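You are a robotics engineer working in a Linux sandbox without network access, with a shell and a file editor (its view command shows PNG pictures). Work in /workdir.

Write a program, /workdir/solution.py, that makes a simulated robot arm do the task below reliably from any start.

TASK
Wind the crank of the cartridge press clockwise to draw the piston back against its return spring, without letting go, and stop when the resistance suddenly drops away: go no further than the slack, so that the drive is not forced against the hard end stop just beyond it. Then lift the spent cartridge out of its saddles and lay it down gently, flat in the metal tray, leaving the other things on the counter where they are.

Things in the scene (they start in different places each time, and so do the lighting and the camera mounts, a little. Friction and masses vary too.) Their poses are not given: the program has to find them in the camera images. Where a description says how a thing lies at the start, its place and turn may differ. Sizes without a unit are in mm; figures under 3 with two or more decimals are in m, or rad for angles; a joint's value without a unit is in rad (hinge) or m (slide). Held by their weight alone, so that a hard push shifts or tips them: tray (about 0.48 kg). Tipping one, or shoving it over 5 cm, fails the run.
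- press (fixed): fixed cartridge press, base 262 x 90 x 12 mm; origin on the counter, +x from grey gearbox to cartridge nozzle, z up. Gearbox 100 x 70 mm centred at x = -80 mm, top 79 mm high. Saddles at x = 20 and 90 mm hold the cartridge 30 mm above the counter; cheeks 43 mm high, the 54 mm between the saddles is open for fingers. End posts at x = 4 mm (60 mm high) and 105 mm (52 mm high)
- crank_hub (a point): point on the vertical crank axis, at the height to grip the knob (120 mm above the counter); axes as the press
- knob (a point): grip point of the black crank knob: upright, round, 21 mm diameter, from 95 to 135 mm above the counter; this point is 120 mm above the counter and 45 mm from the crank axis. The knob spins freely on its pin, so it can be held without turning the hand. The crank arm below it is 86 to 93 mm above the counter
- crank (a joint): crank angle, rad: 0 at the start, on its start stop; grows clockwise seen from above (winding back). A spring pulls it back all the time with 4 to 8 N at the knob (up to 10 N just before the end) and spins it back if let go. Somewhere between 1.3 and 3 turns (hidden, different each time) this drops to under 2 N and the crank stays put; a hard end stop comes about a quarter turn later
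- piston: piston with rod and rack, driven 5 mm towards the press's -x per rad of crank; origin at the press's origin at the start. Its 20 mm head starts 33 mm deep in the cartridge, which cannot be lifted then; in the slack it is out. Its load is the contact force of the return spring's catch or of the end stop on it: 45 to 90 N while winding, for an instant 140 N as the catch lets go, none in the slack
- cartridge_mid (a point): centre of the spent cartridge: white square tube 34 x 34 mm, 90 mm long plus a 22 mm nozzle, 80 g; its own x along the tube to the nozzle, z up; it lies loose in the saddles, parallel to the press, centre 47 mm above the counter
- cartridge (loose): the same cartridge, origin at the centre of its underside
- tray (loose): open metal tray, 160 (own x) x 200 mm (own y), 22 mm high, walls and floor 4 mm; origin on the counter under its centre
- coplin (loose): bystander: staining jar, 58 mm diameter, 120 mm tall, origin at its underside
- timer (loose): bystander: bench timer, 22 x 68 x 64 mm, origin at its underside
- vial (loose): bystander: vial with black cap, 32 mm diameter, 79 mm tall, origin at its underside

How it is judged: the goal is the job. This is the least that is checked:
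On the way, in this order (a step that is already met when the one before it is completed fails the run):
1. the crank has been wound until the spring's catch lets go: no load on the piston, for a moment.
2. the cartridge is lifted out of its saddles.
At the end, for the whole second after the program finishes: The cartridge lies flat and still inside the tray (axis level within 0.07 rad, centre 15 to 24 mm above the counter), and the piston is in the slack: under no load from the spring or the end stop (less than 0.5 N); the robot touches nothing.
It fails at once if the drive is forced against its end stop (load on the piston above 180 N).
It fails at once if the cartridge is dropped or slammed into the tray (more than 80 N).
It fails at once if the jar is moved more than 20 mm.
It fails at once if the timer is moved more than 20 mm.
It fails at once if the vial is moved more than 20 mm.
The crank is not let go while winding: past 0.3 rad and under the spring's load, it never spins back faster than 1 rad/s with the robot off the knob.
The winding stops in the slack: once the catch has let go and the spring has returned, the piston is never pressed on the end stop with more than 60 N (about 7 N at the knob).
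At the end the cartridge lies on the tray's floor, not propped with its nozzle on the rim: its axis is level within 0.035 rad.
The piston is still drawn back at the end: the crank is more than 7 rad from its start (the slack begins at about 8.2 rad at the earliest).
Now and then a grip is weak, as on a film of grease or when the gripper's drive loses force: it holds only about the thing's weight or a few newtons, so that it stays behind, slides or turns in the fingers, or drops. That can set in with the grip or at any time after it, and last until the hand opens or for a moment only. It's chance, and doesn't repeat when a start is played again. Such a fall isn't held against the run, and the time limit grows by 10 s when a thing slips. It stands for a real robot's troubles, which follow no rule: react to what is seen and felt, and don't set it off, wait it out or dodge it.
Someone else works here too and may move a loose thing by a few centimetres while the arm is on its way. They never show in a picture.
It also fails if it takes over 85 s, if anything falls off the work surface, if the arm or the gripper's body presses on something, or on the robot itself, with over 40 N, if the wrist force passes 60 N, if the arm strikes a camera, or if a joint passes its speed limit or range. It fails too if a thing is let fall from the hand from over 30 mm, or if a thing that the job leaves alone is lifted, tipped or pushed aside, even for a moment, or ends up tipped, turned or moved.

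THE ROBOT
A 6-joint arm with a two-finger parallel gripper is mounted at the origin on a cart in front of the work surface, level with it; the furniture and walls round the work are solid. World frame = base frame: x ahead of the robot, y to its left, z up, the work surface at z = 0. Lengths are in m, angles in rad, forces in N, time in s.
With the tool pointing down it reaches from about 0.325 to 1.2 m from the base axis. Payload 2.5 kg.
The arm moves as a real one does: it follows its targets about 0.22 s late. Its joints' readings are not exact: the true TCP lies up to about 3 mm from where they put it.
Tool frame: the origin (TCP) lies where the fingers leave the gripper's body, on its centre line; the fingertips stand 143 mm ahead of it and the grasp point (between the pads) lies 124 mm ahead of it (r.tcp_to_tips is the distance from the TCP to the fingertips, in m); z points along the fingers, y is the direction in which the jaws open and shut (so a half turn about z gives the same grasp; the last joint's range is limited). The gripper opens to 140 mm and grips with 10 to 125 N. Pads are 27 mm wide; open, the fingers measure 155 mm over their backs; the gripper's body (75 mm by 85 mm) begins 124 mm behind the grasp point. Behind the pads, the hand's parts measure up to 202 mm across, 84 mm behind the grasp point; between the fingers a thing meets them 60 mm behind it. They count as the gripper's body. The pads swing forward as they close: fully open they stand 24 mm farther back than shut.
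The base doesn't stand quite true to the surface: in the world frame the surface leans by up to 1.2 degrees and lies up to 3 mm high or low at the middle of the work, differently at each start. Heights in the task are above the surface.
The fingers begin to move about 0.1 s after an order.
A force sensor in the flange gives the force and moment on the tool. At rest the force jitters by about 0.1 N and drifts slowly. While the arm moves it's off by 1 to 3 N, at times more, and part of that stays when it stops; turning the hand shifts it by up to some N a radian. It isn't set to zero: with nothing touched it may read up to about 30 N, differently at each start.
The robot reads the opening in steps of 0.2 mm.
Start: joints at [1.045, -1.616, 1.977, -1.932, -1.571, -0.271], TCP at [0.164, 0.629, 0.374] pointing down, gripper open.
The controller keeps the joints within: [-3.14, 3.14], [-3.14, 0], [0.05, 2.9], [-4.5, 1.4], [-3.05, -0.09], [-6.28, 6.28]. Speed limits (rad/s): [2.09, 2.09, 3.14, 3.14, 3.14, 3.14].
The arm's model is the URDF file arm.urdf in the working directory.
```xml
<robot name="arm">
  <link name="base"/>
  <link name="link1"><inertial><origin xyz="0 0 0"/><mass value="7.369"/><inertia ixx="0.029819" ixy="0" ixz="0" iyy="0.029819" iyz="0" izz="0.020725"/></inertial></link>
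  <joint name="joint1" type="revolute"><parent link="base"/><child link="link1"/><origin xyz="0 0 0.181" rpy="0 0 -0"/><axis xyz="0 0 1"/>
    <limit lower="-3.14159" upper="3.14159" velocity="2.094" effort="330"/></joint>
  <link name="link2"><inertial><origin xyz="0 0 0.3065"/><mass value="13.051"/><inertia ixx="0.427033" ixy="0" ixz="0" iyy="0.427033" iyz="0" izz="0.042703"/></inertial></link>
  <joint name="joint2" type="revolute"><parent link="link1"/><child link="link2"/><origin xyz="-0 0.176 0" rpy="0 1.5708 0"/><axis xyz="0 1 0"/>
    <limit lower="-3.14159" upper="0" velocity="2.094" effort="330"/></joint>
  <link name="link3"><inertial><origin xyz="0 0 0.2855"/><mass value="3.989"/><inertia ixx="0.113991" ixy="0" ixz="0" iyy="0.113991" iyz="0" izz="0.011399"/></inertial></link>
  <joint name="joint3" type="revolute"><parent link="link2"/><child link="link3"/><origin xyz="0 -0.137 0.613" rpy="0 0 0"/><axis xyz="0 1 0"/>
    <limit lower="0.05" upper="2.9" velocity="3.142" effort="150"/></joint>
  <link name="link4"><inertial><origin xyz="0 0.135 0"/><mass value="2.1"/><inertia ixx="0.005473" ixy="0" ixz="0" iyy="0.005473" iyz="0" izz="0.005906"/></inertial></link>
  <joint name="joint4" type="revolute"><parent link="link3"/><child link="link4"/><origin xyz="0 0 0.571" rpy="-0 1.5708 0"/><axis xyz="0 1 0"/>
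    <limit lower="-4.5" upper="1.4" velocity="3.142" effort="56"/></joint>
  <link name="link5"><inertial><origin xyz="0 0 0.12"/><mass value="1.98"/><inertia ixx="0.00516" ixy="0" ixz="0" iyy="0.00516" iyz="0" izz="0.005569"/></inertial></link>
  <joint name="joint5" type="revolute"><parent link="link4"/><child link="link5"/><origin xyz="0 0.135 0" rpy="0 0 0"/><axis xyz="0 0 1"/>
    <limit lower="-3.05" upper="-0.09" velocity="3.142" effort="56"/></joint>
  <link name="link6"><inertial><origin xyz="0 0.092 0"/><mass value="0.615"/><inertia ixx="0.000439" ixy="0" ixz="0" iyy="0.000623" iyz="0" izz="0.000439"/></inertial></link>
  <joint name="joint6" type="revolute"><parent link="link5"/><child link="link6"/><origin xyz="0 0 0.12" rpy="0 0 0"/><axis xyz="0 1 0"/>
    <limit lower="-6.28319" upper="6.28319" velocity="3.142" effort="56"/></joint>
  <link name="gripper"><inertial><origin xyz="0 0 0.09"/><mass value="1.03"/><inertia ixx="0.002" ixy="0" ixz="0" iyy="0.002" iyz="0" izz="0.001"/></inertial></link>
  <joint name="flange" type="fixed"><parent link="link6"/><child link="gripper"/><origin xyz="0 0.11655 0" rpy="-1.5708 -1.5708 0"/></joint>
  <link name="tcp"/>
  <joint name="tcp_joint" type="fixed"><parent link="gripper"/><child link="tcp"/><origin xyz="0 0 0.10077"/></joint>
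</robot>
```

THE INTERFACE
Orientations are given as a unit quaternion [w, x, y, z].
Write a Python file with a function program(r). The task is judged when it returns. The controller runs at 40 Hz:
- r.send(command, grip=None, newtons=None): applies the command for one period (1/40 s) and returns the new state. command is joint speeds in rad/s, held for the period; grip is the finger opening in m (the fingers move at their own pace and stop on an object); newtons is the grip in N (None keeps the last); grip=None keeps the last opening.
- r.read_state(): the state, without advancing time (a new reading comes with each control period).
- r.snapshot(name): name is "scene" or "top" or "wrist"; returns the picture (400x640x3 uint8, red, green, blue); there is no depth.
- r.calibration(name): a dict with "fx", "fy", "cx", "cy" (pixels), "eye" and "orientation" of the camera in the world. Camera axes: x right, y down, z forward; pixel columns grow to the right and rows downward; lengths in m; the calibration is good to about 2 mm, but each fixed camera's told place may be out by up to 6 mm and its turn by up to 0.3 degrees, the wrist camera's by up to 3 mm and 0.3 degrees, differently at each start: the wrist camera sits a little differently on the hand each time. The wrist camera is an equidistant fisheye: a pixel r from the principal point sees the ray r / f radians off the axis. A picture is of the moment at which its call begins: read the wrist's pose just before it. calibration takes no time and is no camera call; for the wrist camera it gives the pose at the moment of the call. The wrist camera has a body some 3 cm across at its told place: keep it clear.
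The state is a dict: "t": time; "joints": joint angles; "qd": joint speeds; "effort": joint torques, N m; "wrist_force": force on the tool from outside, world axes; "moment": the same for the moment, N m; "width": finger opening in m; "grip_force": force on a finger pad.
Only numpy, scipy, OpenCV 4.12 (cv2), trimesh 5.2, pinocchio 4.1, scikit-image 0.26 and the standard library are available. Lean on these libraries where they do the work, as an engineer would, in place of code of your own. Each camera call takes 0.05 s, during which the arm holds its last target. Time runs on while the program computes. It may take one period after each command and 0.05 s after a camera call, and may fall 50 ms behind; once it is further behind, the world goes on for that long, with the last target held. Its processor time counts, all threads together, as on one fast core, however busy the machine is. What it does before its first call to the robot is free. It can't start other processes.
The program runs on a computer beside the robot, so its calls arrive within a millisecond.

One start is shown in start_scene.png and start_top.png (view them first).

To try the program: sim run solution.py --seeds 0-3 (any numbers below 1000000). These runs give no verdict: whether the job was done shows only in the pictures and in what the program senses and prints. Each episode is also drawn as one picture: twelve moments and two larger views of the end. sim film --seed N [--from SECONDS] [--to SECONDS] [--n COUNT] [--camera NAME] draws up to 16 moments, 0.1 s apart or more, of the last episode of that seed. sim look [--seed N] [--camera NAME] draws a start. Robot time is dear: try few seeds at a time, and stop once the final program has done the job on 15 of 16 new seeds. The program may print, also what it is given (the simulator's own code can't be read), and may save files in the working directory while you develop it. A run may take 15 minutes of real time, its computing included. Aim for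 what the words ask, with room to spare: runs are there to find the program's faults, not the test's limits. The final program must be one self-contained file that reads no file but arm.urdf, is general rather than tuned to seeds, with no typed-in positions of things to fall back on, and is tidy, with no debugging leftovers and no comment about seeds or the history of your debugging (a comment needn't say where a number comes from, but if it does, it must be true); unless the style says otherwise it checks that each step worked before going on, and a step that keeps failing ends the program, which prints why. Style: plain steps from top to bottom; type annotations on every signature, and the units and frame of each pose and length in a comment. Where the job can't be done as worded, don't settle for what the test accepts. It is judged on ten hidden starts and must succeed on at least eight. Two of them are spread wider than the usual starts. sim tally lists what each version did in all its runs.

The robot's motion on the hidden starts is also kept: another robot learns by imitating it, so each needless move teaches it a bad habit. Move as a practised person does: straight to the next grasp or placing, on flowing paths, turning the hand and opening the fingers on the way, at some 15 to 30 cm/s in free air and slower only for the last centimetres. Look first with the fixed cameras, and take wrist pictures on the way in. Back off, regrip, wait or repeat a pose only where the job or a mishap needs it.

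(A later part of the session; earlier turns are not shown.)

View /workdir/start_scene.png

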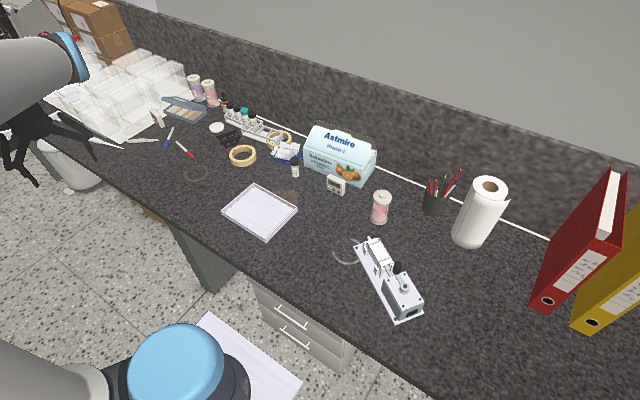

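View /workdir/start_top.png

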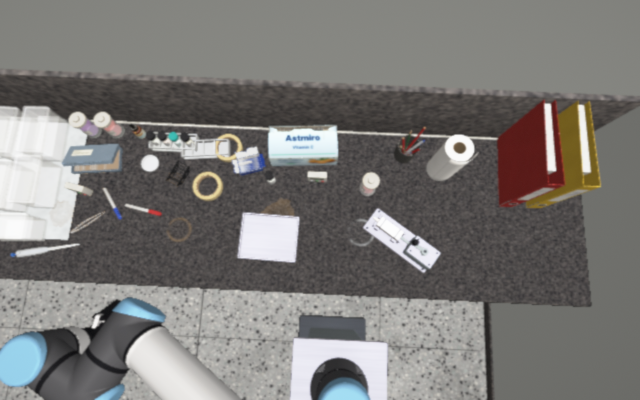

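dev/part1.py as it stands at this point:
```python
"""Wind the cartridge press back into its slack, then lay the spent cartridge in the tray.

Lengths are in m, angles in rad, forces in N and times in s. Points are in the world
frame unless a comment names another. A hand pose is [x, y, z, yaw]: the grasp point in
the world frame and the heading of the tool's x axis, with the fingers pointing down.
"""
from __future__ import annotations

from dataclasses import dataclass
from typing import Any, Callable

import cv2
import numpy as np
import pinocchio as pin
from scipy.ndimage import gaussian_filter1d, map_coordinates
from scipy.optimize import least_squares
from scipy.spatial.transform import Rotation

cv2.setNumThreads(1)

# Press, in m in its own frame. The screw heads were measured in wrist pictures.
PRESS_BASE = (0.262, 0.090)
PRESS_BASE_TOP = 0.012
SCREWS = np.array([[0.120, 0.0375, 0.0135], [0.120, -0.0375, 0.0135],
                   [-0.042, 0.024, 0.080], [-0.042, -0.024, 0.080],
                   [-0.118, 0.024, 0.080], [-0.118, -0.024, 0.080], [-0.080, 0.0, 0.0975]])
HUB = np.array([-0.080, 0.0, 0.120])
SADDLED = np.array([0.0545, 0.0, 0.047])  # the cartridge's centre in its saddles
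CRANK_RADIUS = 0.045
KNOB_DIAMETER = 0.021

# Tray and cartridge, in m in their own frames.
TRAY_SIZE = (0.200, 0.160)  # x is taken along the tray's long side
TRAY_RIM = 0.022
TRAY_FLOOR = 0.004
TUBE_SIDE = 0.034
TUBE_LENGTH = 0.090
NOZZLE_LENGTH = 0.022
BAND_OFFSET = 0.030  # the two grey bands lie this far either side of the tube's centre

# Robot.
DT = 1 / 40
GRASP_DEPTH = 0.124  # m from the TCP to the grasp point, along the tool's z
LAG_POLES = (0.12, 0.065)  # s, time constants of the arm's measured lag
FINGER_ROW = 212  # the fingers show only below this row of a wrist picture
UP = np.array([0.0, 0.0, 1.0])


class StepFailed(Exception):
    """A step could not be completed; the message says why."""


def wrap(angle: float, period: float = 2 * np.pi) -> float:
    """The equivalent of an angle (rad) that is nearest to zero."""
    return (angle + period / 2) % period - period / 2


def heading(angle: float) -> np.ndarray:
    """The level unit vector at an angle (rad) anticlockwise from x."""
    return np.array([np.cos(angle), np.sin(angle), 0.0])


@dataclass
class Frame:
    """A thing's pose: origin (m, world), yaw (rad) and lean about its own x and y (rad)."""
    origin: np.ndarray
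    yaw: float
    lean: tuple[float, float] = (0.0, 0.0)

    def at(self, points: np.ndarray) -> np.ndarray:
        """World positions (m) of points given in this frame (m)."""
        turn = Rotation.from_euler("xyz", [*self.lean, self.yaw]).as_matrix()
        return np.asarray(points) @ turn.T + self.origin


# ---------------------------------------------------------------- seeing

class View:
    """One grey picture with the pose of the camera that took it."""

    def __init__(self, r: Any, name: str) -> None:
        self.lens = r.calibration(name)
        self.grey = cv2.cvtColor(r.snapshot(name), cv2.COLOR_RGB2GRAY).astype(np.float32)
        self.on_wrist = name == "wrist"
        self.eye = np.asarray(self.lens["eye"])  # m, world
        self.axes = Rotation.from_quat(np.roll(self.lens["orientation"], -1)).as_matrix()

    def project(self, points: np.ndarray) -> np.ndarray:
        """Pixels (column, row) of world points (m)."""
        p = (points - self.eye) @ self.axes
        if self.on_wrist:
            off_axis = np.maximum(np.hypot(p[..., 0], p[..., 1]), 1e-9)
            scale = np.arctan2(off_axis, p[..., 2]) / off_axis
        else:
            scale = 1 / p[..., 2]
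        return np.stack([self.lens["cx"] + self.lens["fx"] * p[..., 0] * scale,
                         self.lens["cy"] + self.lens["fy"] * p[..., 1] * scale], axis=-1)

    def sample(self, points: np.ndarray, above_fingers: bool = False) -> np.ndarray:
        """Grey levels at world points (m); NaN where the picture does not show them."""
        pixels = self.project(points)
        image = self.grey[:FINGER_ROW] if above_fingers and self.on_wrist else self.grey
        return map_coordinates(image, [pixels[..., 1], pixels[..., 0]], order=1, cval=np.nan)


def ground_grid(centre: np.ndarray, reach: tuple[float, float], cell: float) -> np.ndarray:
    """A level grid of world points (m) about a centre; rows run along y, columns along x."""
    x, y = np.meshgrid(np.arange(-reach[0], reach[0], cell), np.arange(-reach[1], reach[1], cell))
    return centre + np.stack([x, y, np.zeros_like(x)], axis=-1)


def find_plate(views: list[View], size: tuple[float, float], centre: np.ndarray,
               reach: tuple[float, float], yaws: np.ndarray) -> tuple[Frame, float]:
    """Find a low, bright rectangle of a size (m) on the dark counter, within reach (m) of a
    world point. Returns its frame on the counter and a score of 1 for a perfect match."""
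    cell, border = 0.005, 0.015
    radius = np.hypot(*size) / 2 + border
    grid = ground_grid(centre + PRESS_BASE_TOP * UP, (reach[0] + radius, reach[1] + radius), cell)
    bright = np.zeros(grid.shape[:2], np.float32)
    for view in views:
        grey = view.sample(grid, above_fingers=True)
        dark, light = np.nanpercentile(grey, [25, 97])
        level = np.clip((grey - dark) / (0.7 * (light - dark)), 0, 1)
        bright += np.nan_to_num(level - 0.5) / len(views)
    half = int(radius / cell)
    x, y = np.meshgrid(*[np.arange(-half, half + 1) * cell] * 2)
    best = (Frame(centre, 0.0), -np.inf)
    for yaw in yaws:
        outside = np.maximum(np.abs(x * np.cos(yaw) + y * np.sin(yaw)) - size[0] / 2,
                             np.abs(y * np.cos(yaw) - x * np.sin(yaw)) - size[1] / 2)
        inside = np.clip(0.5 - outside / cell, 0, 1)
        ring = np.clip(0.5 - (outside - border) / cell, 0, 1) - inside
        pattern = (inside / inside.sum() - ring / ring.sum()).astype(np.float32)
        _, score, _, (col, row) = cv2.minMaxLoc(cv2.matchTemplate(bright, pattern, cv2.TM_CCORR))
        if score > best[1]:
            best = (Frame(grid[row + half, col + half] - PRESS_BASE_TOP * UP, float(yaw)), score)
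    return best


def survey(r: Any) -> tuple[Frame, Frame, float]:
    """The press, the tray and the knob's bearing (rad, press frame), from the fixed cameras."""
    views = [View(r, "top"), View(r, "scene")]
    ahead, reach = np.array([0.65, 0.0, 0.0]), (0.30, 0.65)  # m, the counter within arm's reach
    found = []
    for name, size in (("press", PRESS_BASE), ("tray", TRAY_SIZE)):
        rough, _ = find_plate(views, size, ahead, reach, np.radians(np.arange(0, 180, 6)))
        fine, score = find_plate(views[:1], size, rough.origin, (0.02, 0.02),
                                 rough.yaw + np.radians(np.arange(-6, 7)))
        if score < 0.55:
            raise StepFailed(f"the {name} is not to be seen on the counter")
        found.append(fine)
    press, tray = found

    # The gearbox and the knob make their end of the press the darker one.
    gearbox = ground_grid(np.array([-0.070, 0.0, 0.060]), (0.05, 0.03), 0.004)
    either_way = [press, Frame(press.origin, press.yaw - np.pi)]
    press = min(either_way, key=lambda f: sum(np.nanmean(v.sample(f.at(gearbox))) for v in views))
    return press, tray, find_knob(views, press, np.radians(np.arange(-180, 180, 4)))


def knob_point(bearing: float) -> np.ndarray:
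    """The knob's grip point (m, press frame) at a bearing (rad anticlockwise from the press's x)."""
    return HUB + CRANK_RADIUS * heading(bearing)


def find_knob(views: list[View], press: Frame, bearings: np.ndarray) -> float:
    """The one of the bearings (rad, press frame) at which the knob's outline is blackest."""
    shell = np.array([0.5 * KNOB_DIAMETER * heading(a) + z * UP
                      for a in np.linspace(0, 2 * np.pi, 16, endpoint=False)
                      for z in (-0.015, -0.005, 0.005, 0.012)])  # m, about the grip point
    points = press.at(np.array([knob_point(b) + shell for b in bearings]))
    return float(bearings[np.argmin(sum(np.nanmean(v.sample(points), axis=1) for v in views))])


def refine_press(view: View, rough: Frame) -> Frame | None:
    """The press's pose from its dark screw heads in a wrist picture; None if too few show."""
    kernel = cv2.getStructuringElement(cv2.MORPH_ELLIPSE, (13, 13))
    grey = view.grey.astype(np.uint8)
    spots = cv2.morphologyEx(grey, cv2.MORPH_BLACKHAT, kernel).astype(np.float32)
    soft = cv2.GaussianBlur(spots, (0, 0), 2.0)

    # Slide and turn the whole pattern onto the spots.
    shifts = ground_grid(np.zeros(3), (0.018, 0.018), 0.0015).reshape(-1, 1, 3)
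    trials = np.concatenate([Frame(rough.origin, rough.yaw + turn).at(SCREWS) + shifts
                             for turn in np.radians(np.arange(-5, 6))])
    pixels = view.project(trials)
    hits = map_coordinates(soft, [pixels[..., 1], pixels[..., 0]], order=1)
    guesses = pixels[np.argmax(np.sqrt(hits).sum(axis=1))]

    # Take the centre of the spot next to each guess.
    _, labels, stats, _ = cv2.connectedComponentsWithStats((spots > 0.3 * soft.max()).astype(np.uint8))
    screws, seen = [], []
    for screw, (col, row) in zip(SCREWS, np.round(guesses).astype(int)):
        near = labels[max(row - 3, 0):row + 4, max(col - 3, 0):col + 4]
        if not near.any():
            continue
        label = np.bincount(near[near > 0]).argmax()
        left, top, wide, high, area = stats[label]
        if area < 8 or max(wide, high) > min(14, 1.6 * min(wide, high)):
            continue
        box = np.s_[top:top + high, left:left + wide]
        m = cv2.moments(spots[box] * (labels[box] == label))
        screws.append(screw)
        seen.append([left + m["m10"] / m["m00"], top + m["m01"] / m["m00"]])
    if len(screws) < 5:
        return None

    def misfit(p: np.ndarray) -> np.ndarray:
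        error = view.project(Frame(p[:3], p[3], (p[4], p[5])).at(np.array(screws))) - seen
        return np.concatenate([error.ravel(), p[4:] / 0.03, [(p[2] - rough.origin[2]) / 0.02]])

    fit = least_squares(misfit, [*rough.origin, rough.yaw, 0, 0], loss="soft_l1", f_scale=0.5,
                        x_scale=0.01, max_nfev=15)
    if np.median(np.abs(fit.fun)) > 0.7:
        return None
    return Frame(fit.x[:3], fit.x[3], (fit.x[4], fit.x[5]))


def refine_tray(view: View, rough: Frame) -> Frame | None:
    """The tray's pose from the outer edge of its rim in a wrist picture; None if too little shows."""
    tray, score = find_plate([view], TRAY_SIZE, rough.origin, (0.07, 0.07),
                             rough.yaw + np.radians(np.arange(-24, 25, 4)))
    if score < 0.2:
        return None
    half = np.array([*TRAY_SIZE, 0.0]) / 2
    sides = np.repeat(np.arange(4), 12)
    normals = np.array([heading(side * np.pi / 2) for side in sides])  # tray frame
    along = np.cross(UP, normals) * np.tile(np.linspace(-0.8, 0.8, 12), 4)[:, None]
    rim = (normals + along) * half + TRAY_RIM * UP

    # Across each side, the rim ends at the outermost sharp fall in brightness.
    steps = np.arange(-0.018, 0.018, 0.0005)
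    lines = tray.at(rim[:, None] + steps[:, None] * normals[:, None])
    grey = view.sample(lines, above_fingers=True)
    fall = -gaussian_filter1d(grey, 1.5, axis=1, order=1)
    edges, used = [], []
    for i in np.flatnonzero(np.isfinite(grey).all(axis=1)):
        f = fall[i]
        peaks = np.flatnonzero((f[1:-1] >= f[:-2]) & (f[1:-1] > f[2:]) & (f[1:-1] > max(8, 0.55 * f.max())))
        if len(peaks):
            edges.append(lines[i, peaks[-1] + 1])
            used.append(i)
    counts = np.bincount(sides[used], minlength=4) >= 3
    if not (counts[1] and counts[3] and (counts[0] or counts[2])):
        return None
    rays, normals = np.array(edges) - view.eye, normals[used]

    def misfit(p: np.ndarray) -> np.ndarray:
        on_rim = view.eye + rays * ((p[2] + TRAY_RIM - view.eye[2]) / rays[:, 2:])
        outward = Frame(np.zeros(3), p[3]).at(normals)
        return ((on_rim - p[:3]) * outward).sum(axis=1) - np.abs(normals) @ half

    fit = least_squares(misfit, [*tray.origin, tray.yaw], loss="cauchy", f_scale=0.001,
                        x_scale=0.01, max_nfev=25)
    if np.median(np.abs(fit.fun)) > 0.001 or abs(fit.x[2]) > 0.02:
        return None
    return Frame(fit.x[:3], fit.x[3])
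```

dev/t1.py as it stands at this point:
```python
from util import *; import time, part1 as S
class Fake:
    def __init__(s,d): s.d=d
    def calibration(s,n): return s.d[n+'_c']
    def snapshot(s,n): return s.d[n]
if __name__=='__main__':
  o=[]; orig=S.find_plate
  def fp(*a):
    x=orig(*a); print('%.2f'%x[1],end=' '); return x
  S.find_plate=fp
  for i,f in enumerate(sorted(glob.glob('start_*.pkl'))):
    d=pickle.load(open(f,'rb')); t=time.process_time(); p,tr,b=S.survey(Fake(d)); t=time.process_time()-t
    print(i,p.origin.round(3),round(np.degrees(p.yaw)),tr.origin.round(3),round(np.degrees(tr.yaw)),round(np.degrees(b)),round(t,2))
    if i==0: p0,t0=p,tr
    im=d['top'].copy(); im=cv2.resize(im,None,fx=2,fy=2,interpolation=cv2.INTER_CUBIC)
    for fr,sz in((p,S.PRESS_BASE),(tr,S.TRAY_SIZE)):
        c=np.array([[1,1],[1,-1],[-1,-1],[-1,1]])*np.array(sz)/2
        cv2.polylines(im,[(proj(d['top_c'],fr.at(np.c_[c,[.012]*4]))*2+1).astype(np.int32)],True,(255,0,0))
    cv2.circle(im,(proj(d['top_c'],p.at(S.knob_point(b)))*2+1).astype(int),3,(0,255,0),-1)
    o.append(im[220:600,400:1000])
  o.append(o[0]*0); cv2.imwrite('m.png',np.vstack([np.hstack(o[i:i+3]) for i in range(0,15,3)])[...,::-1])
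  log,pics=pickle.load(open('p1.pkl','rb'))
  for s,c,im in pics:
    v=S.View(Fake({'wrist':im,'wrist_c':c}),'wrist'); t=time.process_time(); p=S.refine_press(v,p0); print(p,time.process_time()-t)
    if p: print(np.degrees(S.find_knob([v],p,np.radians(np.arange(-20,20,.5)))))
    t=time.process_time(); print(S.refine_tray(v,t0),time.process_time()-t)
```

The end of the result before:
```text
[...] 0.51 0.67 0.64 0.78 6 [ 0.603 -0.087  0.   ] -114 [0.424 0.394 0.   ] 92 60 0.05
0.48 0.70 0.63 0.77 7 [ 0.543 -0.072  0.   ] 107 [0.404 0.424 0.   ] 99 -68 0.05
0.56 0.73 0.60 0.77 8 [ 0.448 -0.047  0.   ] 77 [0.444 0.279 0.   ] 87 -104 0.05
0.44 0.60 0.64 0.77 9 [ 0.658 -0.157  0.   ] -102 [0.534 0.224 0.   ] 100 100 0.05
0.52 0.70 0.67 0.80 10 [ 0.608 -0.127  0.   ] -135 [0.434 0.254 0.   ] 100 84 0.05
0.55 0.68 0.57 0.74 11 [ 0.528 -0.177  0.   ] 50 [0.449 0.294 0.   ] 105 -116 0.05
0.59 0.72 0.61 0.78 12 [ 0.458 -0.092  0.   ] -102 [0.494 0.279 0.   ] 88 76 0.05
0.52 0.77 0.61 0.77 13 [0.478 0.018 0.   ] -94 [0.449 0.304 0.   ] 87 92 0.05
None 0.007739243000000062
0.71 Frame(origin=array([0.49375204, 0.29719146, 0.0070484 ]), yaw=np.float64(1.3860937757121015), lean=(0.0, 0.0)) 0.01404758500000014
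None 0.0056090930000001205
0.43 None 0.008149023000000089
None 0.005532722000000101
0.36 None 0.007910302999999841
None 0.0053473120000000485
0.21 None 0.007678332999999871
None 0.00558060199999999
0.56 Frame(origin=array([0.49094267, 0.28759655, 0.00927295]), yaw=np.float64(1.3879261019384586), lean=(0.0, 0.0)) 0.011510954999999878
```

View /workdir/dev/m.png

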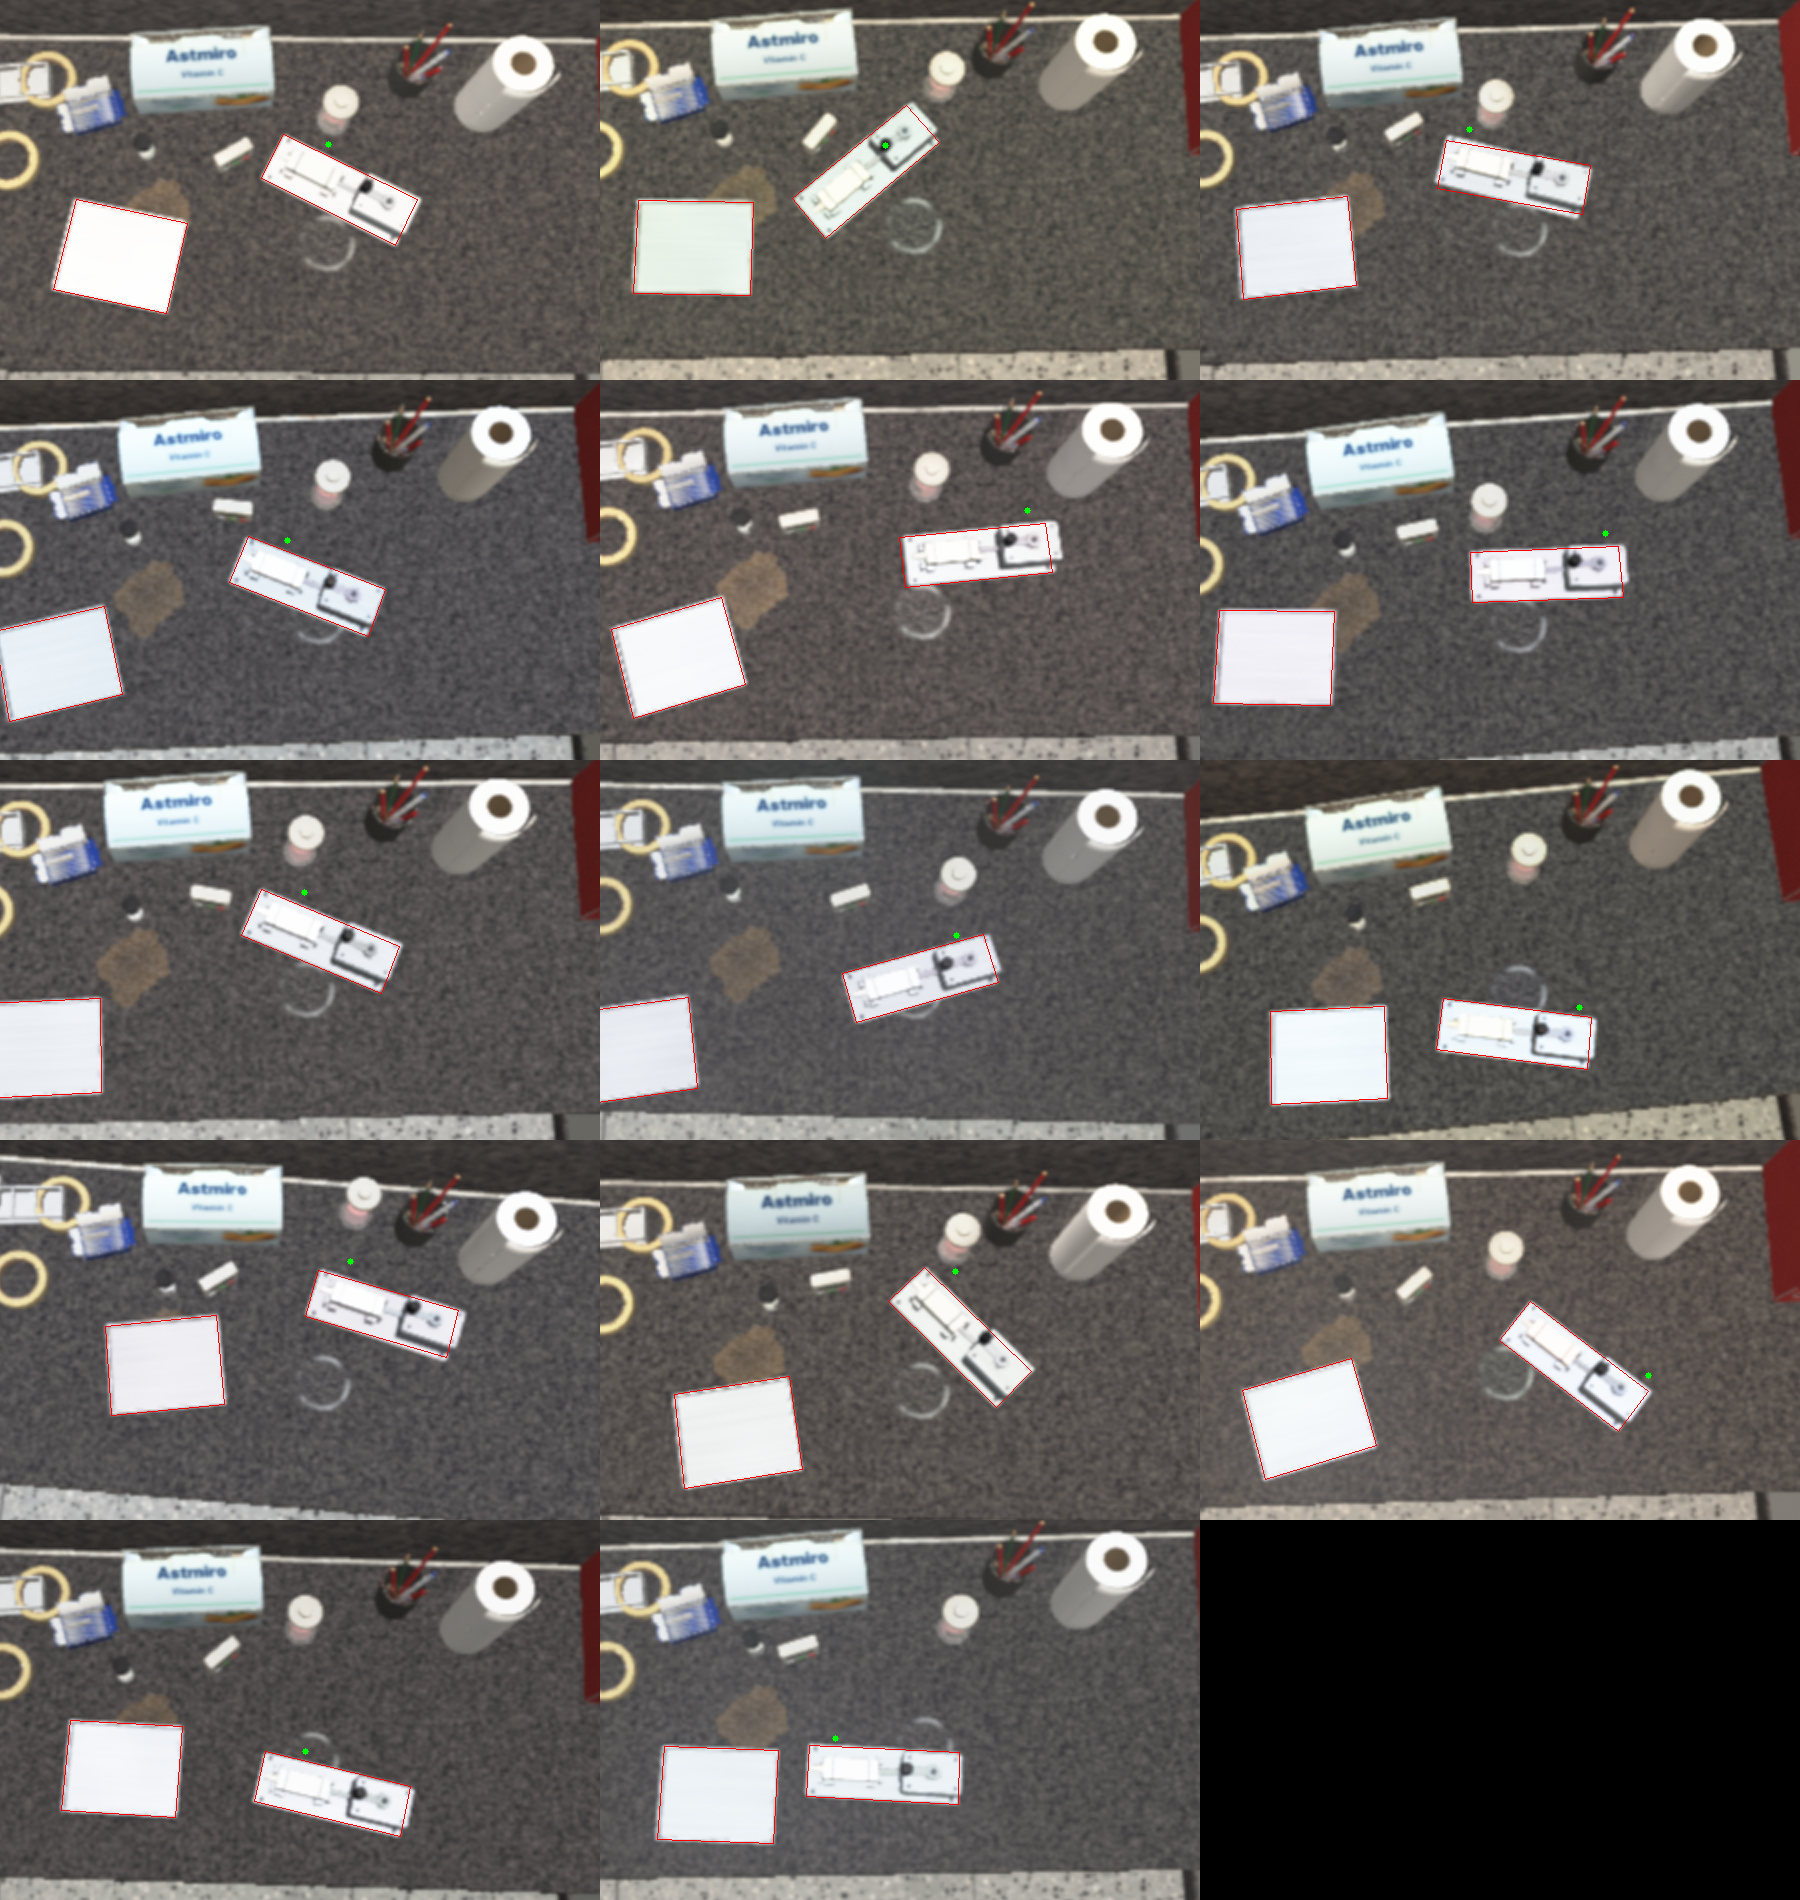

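```bash
cd /workdir/dev; python - <<'E'
s=open('part1.py').read()
a=s.index("    # The gearbox and the knob make"); b=s.index("def knob_point")
s=s[:a]+'''    # The gearbox's dark sides and the black knob tell the press's ends apart.
    footprint = ground_grid(np.array([-0.075, 0.0, PRESS_BASE_TOP]), (0.045, 0.035), 0.004)
    knob = knob_point(0.0)[None]

    def brightness(way: Frame) -> float:
        return sum(np.nanmean(v.sample(way.at(footprint))) + 0.3 * v.sample(way.at(knob))[0] for v in views)

    print('pol',round(brightness(press)-brightness(Frame(press.origin, press.yaw - np.pi))),end=' ')
    return min(press, Frame(press.origin, press.yaw - np.pi), key=brightness), tray


'''+s[b:]
s=s.replace('''tuple[Frame, Frame, float]:
    """The press, the tray and the knob's bearing (rad, press frame), from the fixed cameras."""''','''tuple[Frame, Frame]:
    """The poses of the press and the tray, from the fixed cameras."""''')
open('part1.py','w').write(s)
t=open('t1.py').read().replace("p,tr,b=S.survey(Fake(d));","p,tr=S.survey(Fake(d)); b=0;")
open('t1.py','w').write(t)
E
OMP_NUM_THREADS=1 python t1.py; cat > t2.py <<'E'
from t1 import *
for i,f in enumerate(sorted(glob.glob('start_*.pkl'))):
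    d=pickle.load(open(f,'rb')); V=[S.View(Fake(d),n) for n in('top','scene')]; p,tr=S.survey(Fake(d))
    for name,fr,sz in(('press',p,S.PRESS_BASE),('tray',tr,S.TRAY_SIZE)):
      for vs in (V,V[:1]):
        A=(np.array([.65,0,0]),(.3,.65),np.radians(np.arange(0,180,6)))
        s1=S.find_plate(vs,sz,*A)[1]
        W=[S.View(Fake(d),n) for n in('top','scene')][:len(vs)]
        for w in W:
            c=np.array([[1,1],[1,-1],[-1,-1],[-1,1]])*(np.array(sz)/2+.01); cv2.fillPoly(w.grey,[w.project(fr.at(np.c_[c,[.012]*4])).astype(np.int32)],65)
        f2,s2=S.find_plate(W,sz,*A); print(name,'%.2f %.2f'%(s1,s2),f2.origin[:2].round(2),end=' | ')
    print()
E
python t2.py
```

```text
0.49 0.67 0.60 0.72 pol -162 0 [ 0.618 -0.082  0.   ] 63 [0.499 0.299 0.   ] 78 0 0.06
0.47 0.72 0.63 0.77 pol -208 1 [0.613 0.028 0.   ] 129 [0.484 0.329 0.   ] 88 0 0.05
0.48 0.63 0.61 0.75 pol -153 2 [ 0.618 -0.052  0.   ] 78 [0.504 0.339 0.   ] 95 0 0.05
0.55 0.73 0.63 0.77 pol -174 3 [ 0.573 -0.042  0.   ] 66 [0.454 0.404 0.   ] 101 0 0.05
0.45 0.62 0.64 0.78 pol -178 4 [ 0.618 -0.162  0.   ] 95 [0.444 0.364 0.   ] 106 0 0.06
0.48 0.66 0.65 0.77 pol -168 5 [ 0.598 -0.112  0.   ] 88 [0.489 0.369 0.   ] 85 0 0.05
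0.51 0.67 0.64 0.78 pol -177 6 [ 0.603 -0.087  0.   ] 66 [0.424 0.394 0.   ] 92 0 0.05
0.48 0.70 0.63 0.77 pol -157 7 [ 0.543 -0.072  0.   ] 107 [0.404 0.424 0.   ] 99 0 0.05
0.56 0.73 0.60 0.77 pol -156 8 [ 0.448 -0.047  0.   ] 77 [0.444 0.279 0.   ] 87 0 0.05
0.44 0.60 0.64 0.77 pol -163 9 [ 0.658 -0.157  0.   ] 78 [0.534 0.224 0.   ] 100 0 0.05
0.52 0.70 0.67 0.80 pol -194 10 [ 0.608 -0.127  0.   ] 45 [0.434 0.254 0.   ] 100 0 0.05
0.55 0.68 0.57 0.74 pol -213 11 [ 0.528 -0.177  0.   ] 50 [0.449 0.294 0.   ] 105 0 0.06
0.59 0.72 0.61 0.78 pol -141 12 [ 0.458 -0.092  0.   ] 78 [0.494 0.279 0.   ] 88 0 0.06
0.52 0.77 0.61 0.77 pol -138 13 [0.478 0.018 0.   ] 86 [0.449 0.304 0.   ] 87 0 0.05
None 0.006885792999999918
0.71 Frame(origin=array([0.49375204, 0.29719146, 0.0070484 ]), yaw=np.float64(1.3860937757121015), lean=(0.0, 0.0)) 0.011704135000000004
Frame(origin=array([ 0.61346865, -0.08461316, -0.00102281]), yaw=np.float64(1.1139740912171257), lean=(np.float64(0.00331533651790421), np.float64(-0.0004893979488769741))) 0.009419793000000176
0.5
0.43 None 0.0077618230000000565
Frame(origin=array([ 0.61369543, -0.08466503, -0.00090034]), yaw=np.float64(1.1131045070553087), lean=(np.float64(0.004767368870304835), np.float64(-0.0014393908257260039))) 0.010069654000000039
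0.5
0.36 None 0.007353472999999999
Frame(origin=array([ 6.13106223e-01, -8.43104345e-02,  9.15561364e-05]), yaw=np.float64(1.114290843438923), lean=(np.float64(0.0052931711304616885), np.float64(-0.0027653938456238913))) 0.009639453999999992
1.5000000000000002
0.21 None 0.0072851430000000494
Frame(origin=array([ 0.61391336, -0.0858964 , -0.00179885]), yaw=np.float64(1.1144880244898083), lean=(np.float64(0.0032990551307842788), np.float64(-0.001855751291015065))) 0.00925082300000013
0.0
0.56 Frame(origin=array([0.49094267, 0.28759655, 0.00927295]), yaw=np.float64(1.3879261019384586), lean=(0.0, 0.0)) 0.010399873999999976
pol -162 press 0.49 0.45 [0.46 0.3 ] | press 0.62 0.49 [0.82 0.57] | tray 0.60 0.38 [ 0.62 -0.04] | tray 0.67 0.57 [0.84 0.2 ] | 
pol -208 press 0.47 0.41 [0.45 0.34] | press 0.62 0.48 [0.81 0.57] | tray 0.63 0.40 [0.83 0.14] | tray 0.70 0.56 [0.83 0.2 ] | 
pol -153 press 0.48 0.40 [0.47 0.33] | press 0.63 0.47 [0.82 0.57] | tray 0.61 0.36 [ 0.61 -0.01] | tray 0.68 0.54 [0.84 0.2 ] | 
pol -174 press 0.55 0.42 [0.41 0.42] | press 0.69 0.49 [0.81 0.56] | tray 0.63 0.36 [0.86 0.13] | tray 0.71 0.56 [0.84 0.2 ] | 
pol -178 press 0.45 0.40 [0.4  0.37] | press 0.60 0.48 [0.81 0.56] | tray 0.64 0.39 [ 0.62 -0.13] | tray 0.71 0.57 [0.84 0.19] | 
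pol -168 press 0.48 0.43 [0.45 0.38] | press 0.60 0.48 [0.81 0.57] | tray 0.65 0.37 [ 0.59 -0.08] | tray 0.72 0.57 [0.83 0.2 ] | 
pol -177 press 0.51 0.43 [0.39 0.38] | press 0.64 0.50 [0.81 0.57] | tray 0.64 0.37 [ 0.62 -0.05] | tray 0.70 0.57 [0.84 0.2 ] | 
pol -157 press 0.48 0.40 [0.37 0.42] | press 0.64 0.48 [0.81 0.57] | tray 0.63 0.39 [ 0.54 -0.03] | tray 0.68 0.55 [0.84 0.13] | 
pol -156 press 0.56 0.40 [0.41 0.29] | press 0.69 0.47 [0.81 0.56] | tray 0.60 0.37 [ 0.46 -0.01] | tray 0.70 0.55 [0.83 0.19] | 
pol -163 press 0.44 0.40 [0.58 0.21] | press 0.57 0.48 [0.82 0.57] | tray 0.64 0.38 [ 0.68 -0.13] | tray 0.71 0.56 [0.84 0.2 ] | 
pol -194 press 0.52 0.41 [0.39 0.26] | press 0.63 0.46 [0.86 0.17] | tray 0.67 0.36 [0.85 0.14] | tray 0.72 0.53 [0.83 0.13] | 
pol -213 press 0.55 0.42 [0.41 0.28] | press 0.63 0.49 [0.81 0.57] | tray 0.57 0.42 [0.84 0.14] | tray 0.64 0.58 [0.83 0.2 ] | 
pol -141 press 0.59 0.42 [0.45 0.29] | press 0.69 0.47 [0.81 0.57] | tray 0.61 0.39 [ 0.49 -0.06] | tray 0.72 0.55 [0.84 0.2 ] | 
pol -138 press 0.52 0.42 [0.49 0.29] | press 0.68 0.48 [0.82 0.57] | tray 0.61 0.38 [0.87 0.14] | tray 0.66 0.57 [0.84 0.2 ] |
```

```bash
cd /workdir/dev; python - <<'E'
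s=open('part1.py').read()
a=s.index("    found = []\n"); b=s.index("    # The gearbox's dark")
s=s[:a]+'''    found = []
    for name, size in (("tray", TRAY_SIZE), ("press", PRESS_BASE)):
        rough, _ = find_plate(views, size, ahead, reach, np.radians(np.arange(0, 180, 4)), found)
        fine, score = find_plate(views[:1], size, rough.origin, (0.02, 0.02),
                                 rough.yaw + np.radians(np.arange(-5, 6)))
        if score < 0.45:
            raise StepFailed(f"the {name} is not to be seen on the counter")
        found.append(fine)
    tray, press = found

'''+s[b:]
s=s.replace('''yaws: np.ndarray) -> tuple[Frame, float]:''','''yaws: np.ndarray,
               taken: Sequence[Frame] = ()) -> tuple[Frame, float]:''').replace("Any, Callable","Any, Sequence")
s=s.replace('''    world point. Returns its frame on the counter and a score of 1 for a perfect match."""''','''    world point and clear of the places already taken. Returns its frame on the counter and
    a score, which is 1 for a perfect match."""''')
s=s.replace('''    half = int(radius / cell)
''','''    for other in taken:
        bright[np.linalg.norm(grid - other.origin, axis=-1) < 0.09] = -0.5
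    half = int(radius / cell)
''')
s=s.replace("    print('pol',round(brightness(press)-brightness(Frame(press.origin, press.yaw - np.pi))),end=' ')\n","")
open('part1.py','w').write(s)
t=open('t2.py').read().replace("for vs in (V,V[:1])","for vs in (V,)").replace("np.arange(0,180,6)))","np.arange(0,180,4)),[tr] if name=='press' else [])")
open('t2.py','w').write(t)
E
python t2.py
cat > part2.py <<'E'


# ---------------------------------------------------------------- moving

@dataclass
class Stroke:
    """A smooth straight move. Strokes that overlap in time add up to a rounded path."""
    change: np.ndarray  # of the hand pose (m, rad)
    start: float  # s on the arm's clock
    duration: float  # s
    ramp: float  # s spent speeding up, and again slowing down

    def progress(self, clock: float) -> float:
        """The share of the move that is done at a time (s)."""
        def ramped(t: float) -> float:
            u = min(max(t / self.ramp, 0.0), 1.0)
            return self.ramp * (u ** 3 - u ** 4 / 2) + max(t - self.ramp, 0.0)

        cruise = self.duration - self.ramp
        return (ramped(clock - self.start) - ramped(clock - self.start - cruise)) / cruise


class Arm:
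    """Drives the hand along planned poses, leading them by the arm's lag."""

    def __init__(self, r: Any, model: pin.Model) -> None:
        self.r, self.model, self.data = r, model, model.createData()
        self.tcp = model.getFrameId("tcp")
        self.state = r.read_state()
        self.joint_target = np.array(self.state["joints"])
        self.clock = 0.0  # s of commanded motion
        self.opening: float | None = None  # m
        self.squeeze: float | None = None  # N
        self.forces = [np.array(self.state["wrist_force"])]  # N, world axes, newest last
        self.halt()

    def halt(self) -> None:
        """Drop all planned motion and stay at the measured pose."""
        self.base = self.pose()  # hand pose to which the strokes are added
        self.strokes: list[Stroke] = []
        self.recent = [self.base.copy(), self.base.copy()]  # the last two planned poses

    def pose(self) -> np.ndarray:
        """The measured hand pose."""
        pin.framesForwardKinematics(self.model, self.data, np.array(self.state["joints"]))
        tcp = self.data.oMf[self.tcp]
        grasp = tcp.translation + GRASP_DEPTH * tcp.rotation[:, 2]
        return np.append(grasp, np.arctan2(tcp.rotation[1, 0], tcp.rotation[0, 0]))

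    def goal(self) -> np.ndarray:
        """The hand pose at which the planned strokes end."""
        return self.base + sum(stroke.change for stroke in self.strokes)

    def time_left(self) -> float:
        """Seconds until the planned strokes end."""
        return max((s.start + s.duration - self.clock for s in self.strokes), default=0.0)

    def force(self, samples: int) -> np.ndarray:
        """The mean of the latest wrist force readings (N, world axes)."""
        return np.mean(self.forces[-samples:], axis=0)

    def plan(self, point: np.ndarray, yaw: float | None = None, speed: float = 0.27,
             overlap: float = np.inf, ramp: float = 0.35) -> None:
        """Add a stroke to a world point (m) and yaw (rad) at a speed (m/s). It begins
        `overlap` seconds before the planned strokes end, by default at once."""
        goal = self.goal()
        change = np.append(point - goal[:3], 0.0 if yaw is None else wrap(yaw - goal[3]))
        cruise = max(np.linalg.norm(change[:3]) / speed, abs(change[3]) / 1.0, ramp)
        start = self.clock + max(self.time_left() - overlap, 0.0)
        self.strokes.append(Stroke(change, start, cruise + ramp, ramp))

    def tick(self) -> None:
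        """Command one control period."""
        self.clock += DT
        planned = self.base + sum(s.change * s.progress(self.clock) for s in self.strokes)
        older, old = self.recent
        self.recent = [old, planned]
        lead = (planned + sum(LAG_POLES) * (planned - old) / DT
                + np.prod(LAG_POLES) * (planned - 2 * old + older) / DT ** 2)
        speeds = (self.solve(lead + self.give) - self.joint_target) / DT
        speeds /= max(1.0, np.max(np.abs(speeds) / (0.8 * self.model.velocityLimit)))
        self.joint_target += speeds * DT
        self.state = self.r.send(speeds, grip=self.opening, newtons=self.squeeze)
        self.forces.append(np.array(self.state["wrist_force"]))

    def run(self, until_left: float = 0.0) -> None:
        """Follow the planned strokes until so many seconds of them are left."""
        while self.time_left() > until_left:
            self.tick()

    def solve(self, pose: np.ndarray) -> np.ndarray:
        """Joint angles (rad) next to the present target that put the hand at a pose."""
        x_axis = heading(pose[3])
        turn = np.column_stack([x_axis, np.cross(-UP, x_axis), -UP])
        q = self.joint_target.copy()
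        for _ in range(2):
            jacobian = pin.computeFrameJacobian(self.model, self.data, q, self.tcp, pin.LOCAL_WORLD_ALIGNED)
            tcp = pin.updateFramePlacement(self.model, self.data, self.tcp)
            error = np.concatenate([pose[:3] + GRASP_DEPTH * UP - tcp.translation,
                                    pin.log3(turn @ tcp.rotation.T)])
            q += np.linalg.solve(jacobian, error)
        return q
E
cat > part3.py <<'E'

def program(r):
    model=pin.buildModelFromUrdf("arm.urdf")
    arm=Arm(r,model); arm.give=np.zeros(4)
    press,tray=survey(r)
    arm.opening=.06; arm.squeeze=15
    k=press.at(knob_point(0))
    arm.plan(k+.11*UP,press.yaw,ramp=.5)
    arm.plan(k+.04*UP,overlap=.6,speed=.16)
    arm.run(.3)
    v=View(r,'wrist'); p=refine_press(v,press); print(press,p,arm.pose()); press=p
    b=find_knob([v],press,np.radians(np.arange(-20,20,.5))); print(b); b=0
    arm.plan(press.at(knob_point(b)),press.yaw,speed=.1)
    arm.run()
    for _ in range(8): arm.tick()
    f0=arm.force(6); print('close',arm.state['t'])
    arm.opening=0
    for i in range(40):
        if i==25: arm.squeeze=50
        arm.give[:3]+=.0003*(arm.force(2)-f0)*DT; arm.tick()
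    print(arm.give, arm.state)
    g=arm.goal()[:3]-press.at(knob_point(b)); th=0; w=0; res=[]; stop=False; print('wind',arm.state['t']); ths=[]
    a=0
    while True:
        a=min(1,a+DT/.5) if not stop else a-DT/.3
        if a<=0: break
        w=2.0*a*a*(3-2*a); th+=w*DT
        arm.base=np.append(press.at(knob_point(b-th))+g,arm.goal()[3]); arm.strokes=[]
        arm.tick()
        n=heading(press.yaw+b-th+w*.035); t=np.cross(n,UP); f=arm.force(1)-f0
        arm.give[:3]+=.0003*DT*((f@n)*n+f[2]*UP)
        res.append(-f@t); r.note(th=th,res=-f@t,rad=f@n,fz=f[2],give=arm.give.copy(),n=n)
        if np.linalg.norm(f)>30 or th>20: stop=True; print('abort')
        if not stop and th>7.5 and np.mean(res[-4:])<min(3,np.median(res[-30:-4])-2.5): stop=True; print('drop',th)
    for _ in range(20): arm.tick()
    print(th)
E
cat > run.py <<'E'
import sys, pickle, time, importlib, traceback, numpy as np
sys.path.insert(0,'/workdir/dev'); sys.path.insert(0,'/workdir')
MOD='exp'
S=importlib.import_module(MOD)
class Rec:
    def __init__(s,r): s.r=r; s.log=[]; s.pics=[]; s.tcp_to_tips=r.tcp_to_tips
    def read_state(s): return s.r.read_state()
    def calibration(s,n): return s.r.calibration(n)
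    def snapshot(s,n):
        st=s.r.read_state(); c=s.r.calibration(n); im=s.r.snapshot(n); s.pics.append((n,st,c,im)); return im
    def send(s,c,grip=None,newtons=None):
        st=s.r.send(c,grip=grip,newtons=newtons); s.log.append(dict(st,cmd=np.array(c),g=grip,N=newtons)); return st
    def note(s,**k): s.log[-1].update(k)
def program(r):
    R=Rec(r)
    try: S.program(R)
    except Exception: print(traceback.format_exc())
    f=f'/workdir/dev/log_{time.time_ns()}.pkl'; pickle.dump((R.log,R.pics),open(f,'wb')); print(f)
E
cat part1.py part2.py part3.py > exp.py; cd ..; sim run dev/run.py --seeds 0
```

```text
press 0.49 0.39 [0.82 0.57] | tray 0.59 0.38 [ 0.62 -0.04] | 
press 0.50 0.41 [0.81 0.57] | tray 0.65 0.40 [0.83 0.14] | 
press 0.48 0.37 [0.82 0.58] | tray 0.61 0.36 [ 0.61 -0.01] | 
press 0.54 0.39 [0.81 0.57] | tray 0.63 0.36 [0.86 0.13] | 
press 0.45 0.39 [0.81 0.57] | tray 0.64 0.39 [ 0.62 -0.13] | 
press 0.51 0.39 [0.81 0.57] | tray 0.65 0.37 [ 0.59 -0.08] | 
press 0.50 0.37 [0.81 0.57] | tray 0.65 0.37 [ 0.62 -0.05] | 
press 0.48 0.36 [0.79 0.48] | tray 0.64 0.39 [ 0.54 -0.03] | 
press 0.56 0.38 [0.81 0.57] | tray 0.62 0.37 [ 0.46 -0.01] | 
press 0.45 0.37 [0.81 0.57] | tray 0.65 0.38 [ 0.68 -0.13] | 
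press 0.55 0.40 [0.8  0.58] | tray 0.67 0.36 [0.85 0.14] | 
press 0.55 0.39 [0.81 0.57] | tray 0.58 0.43 [0.84 0.14] | 
press 0.57 0.37 [0.81 0.57] | tray 0.63 0.39 [ 0.49 -0.06] | 
press 0.52 0.40 [0.82 0.57] | tray 0.62 0.38 [0.87 0.14] | 
seed 0: ran (13.12 s)
  peaks (forces smoothed over 0.04 s; joint_speed as a share of its limit): {'wrist_N': 13.0, 'joint_speed': 0.29}
  printed:
    Frame(origin=array([ 0.61797293, -0.08202707,  0.        ]), yaw=1.0995574287564276, lean=(0.0, 0.0)) Frame(origin=array([ 0.61371061, -0.08473727, -0.00108163]), yaw=np.float64(1.1133431780884158), lean=(np.float64(0.003939964072329041), np.float64(-0.0016286574233652059))) [ 0.6026986  -0.11330256  0.18100928  1.09926882]
    0.008726646259971648
    close 4.725
    [-0.00060185  0.00020825  0.00051197  0.        ] {'t': 5.725, 'joints': array([-0.48173413, -1.57031596,  2.193767  , -2.19412451, -1.57084732,
           -1.59505355]), 'qd': array([ 0.00010581, -0.0011225 ,  0.00097111, -0.00076021,  0.00053842,
           -0.00025941]), 'effort': array([ -0.20309271, -39.92940176, -39.91032014,  -4.20659619,
             0.14339088,  -0.05405826]), 'wrist_force': array([  5.50359229,   6.2597029 , -13.82915868]), 'moment': array([-0.05545068, -0.44613053, -0.087013  ]), 'grip_force': 55.801653392845765, 'width': 0.018174}
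    wind 5.725
    drop 10.175000000000011
    10.450000000000012
    /workdir/dev/log_1799214432677646798.pkl
seed 0 drawn, picture: /workdir/pics/film_16_0.png
1 run
```

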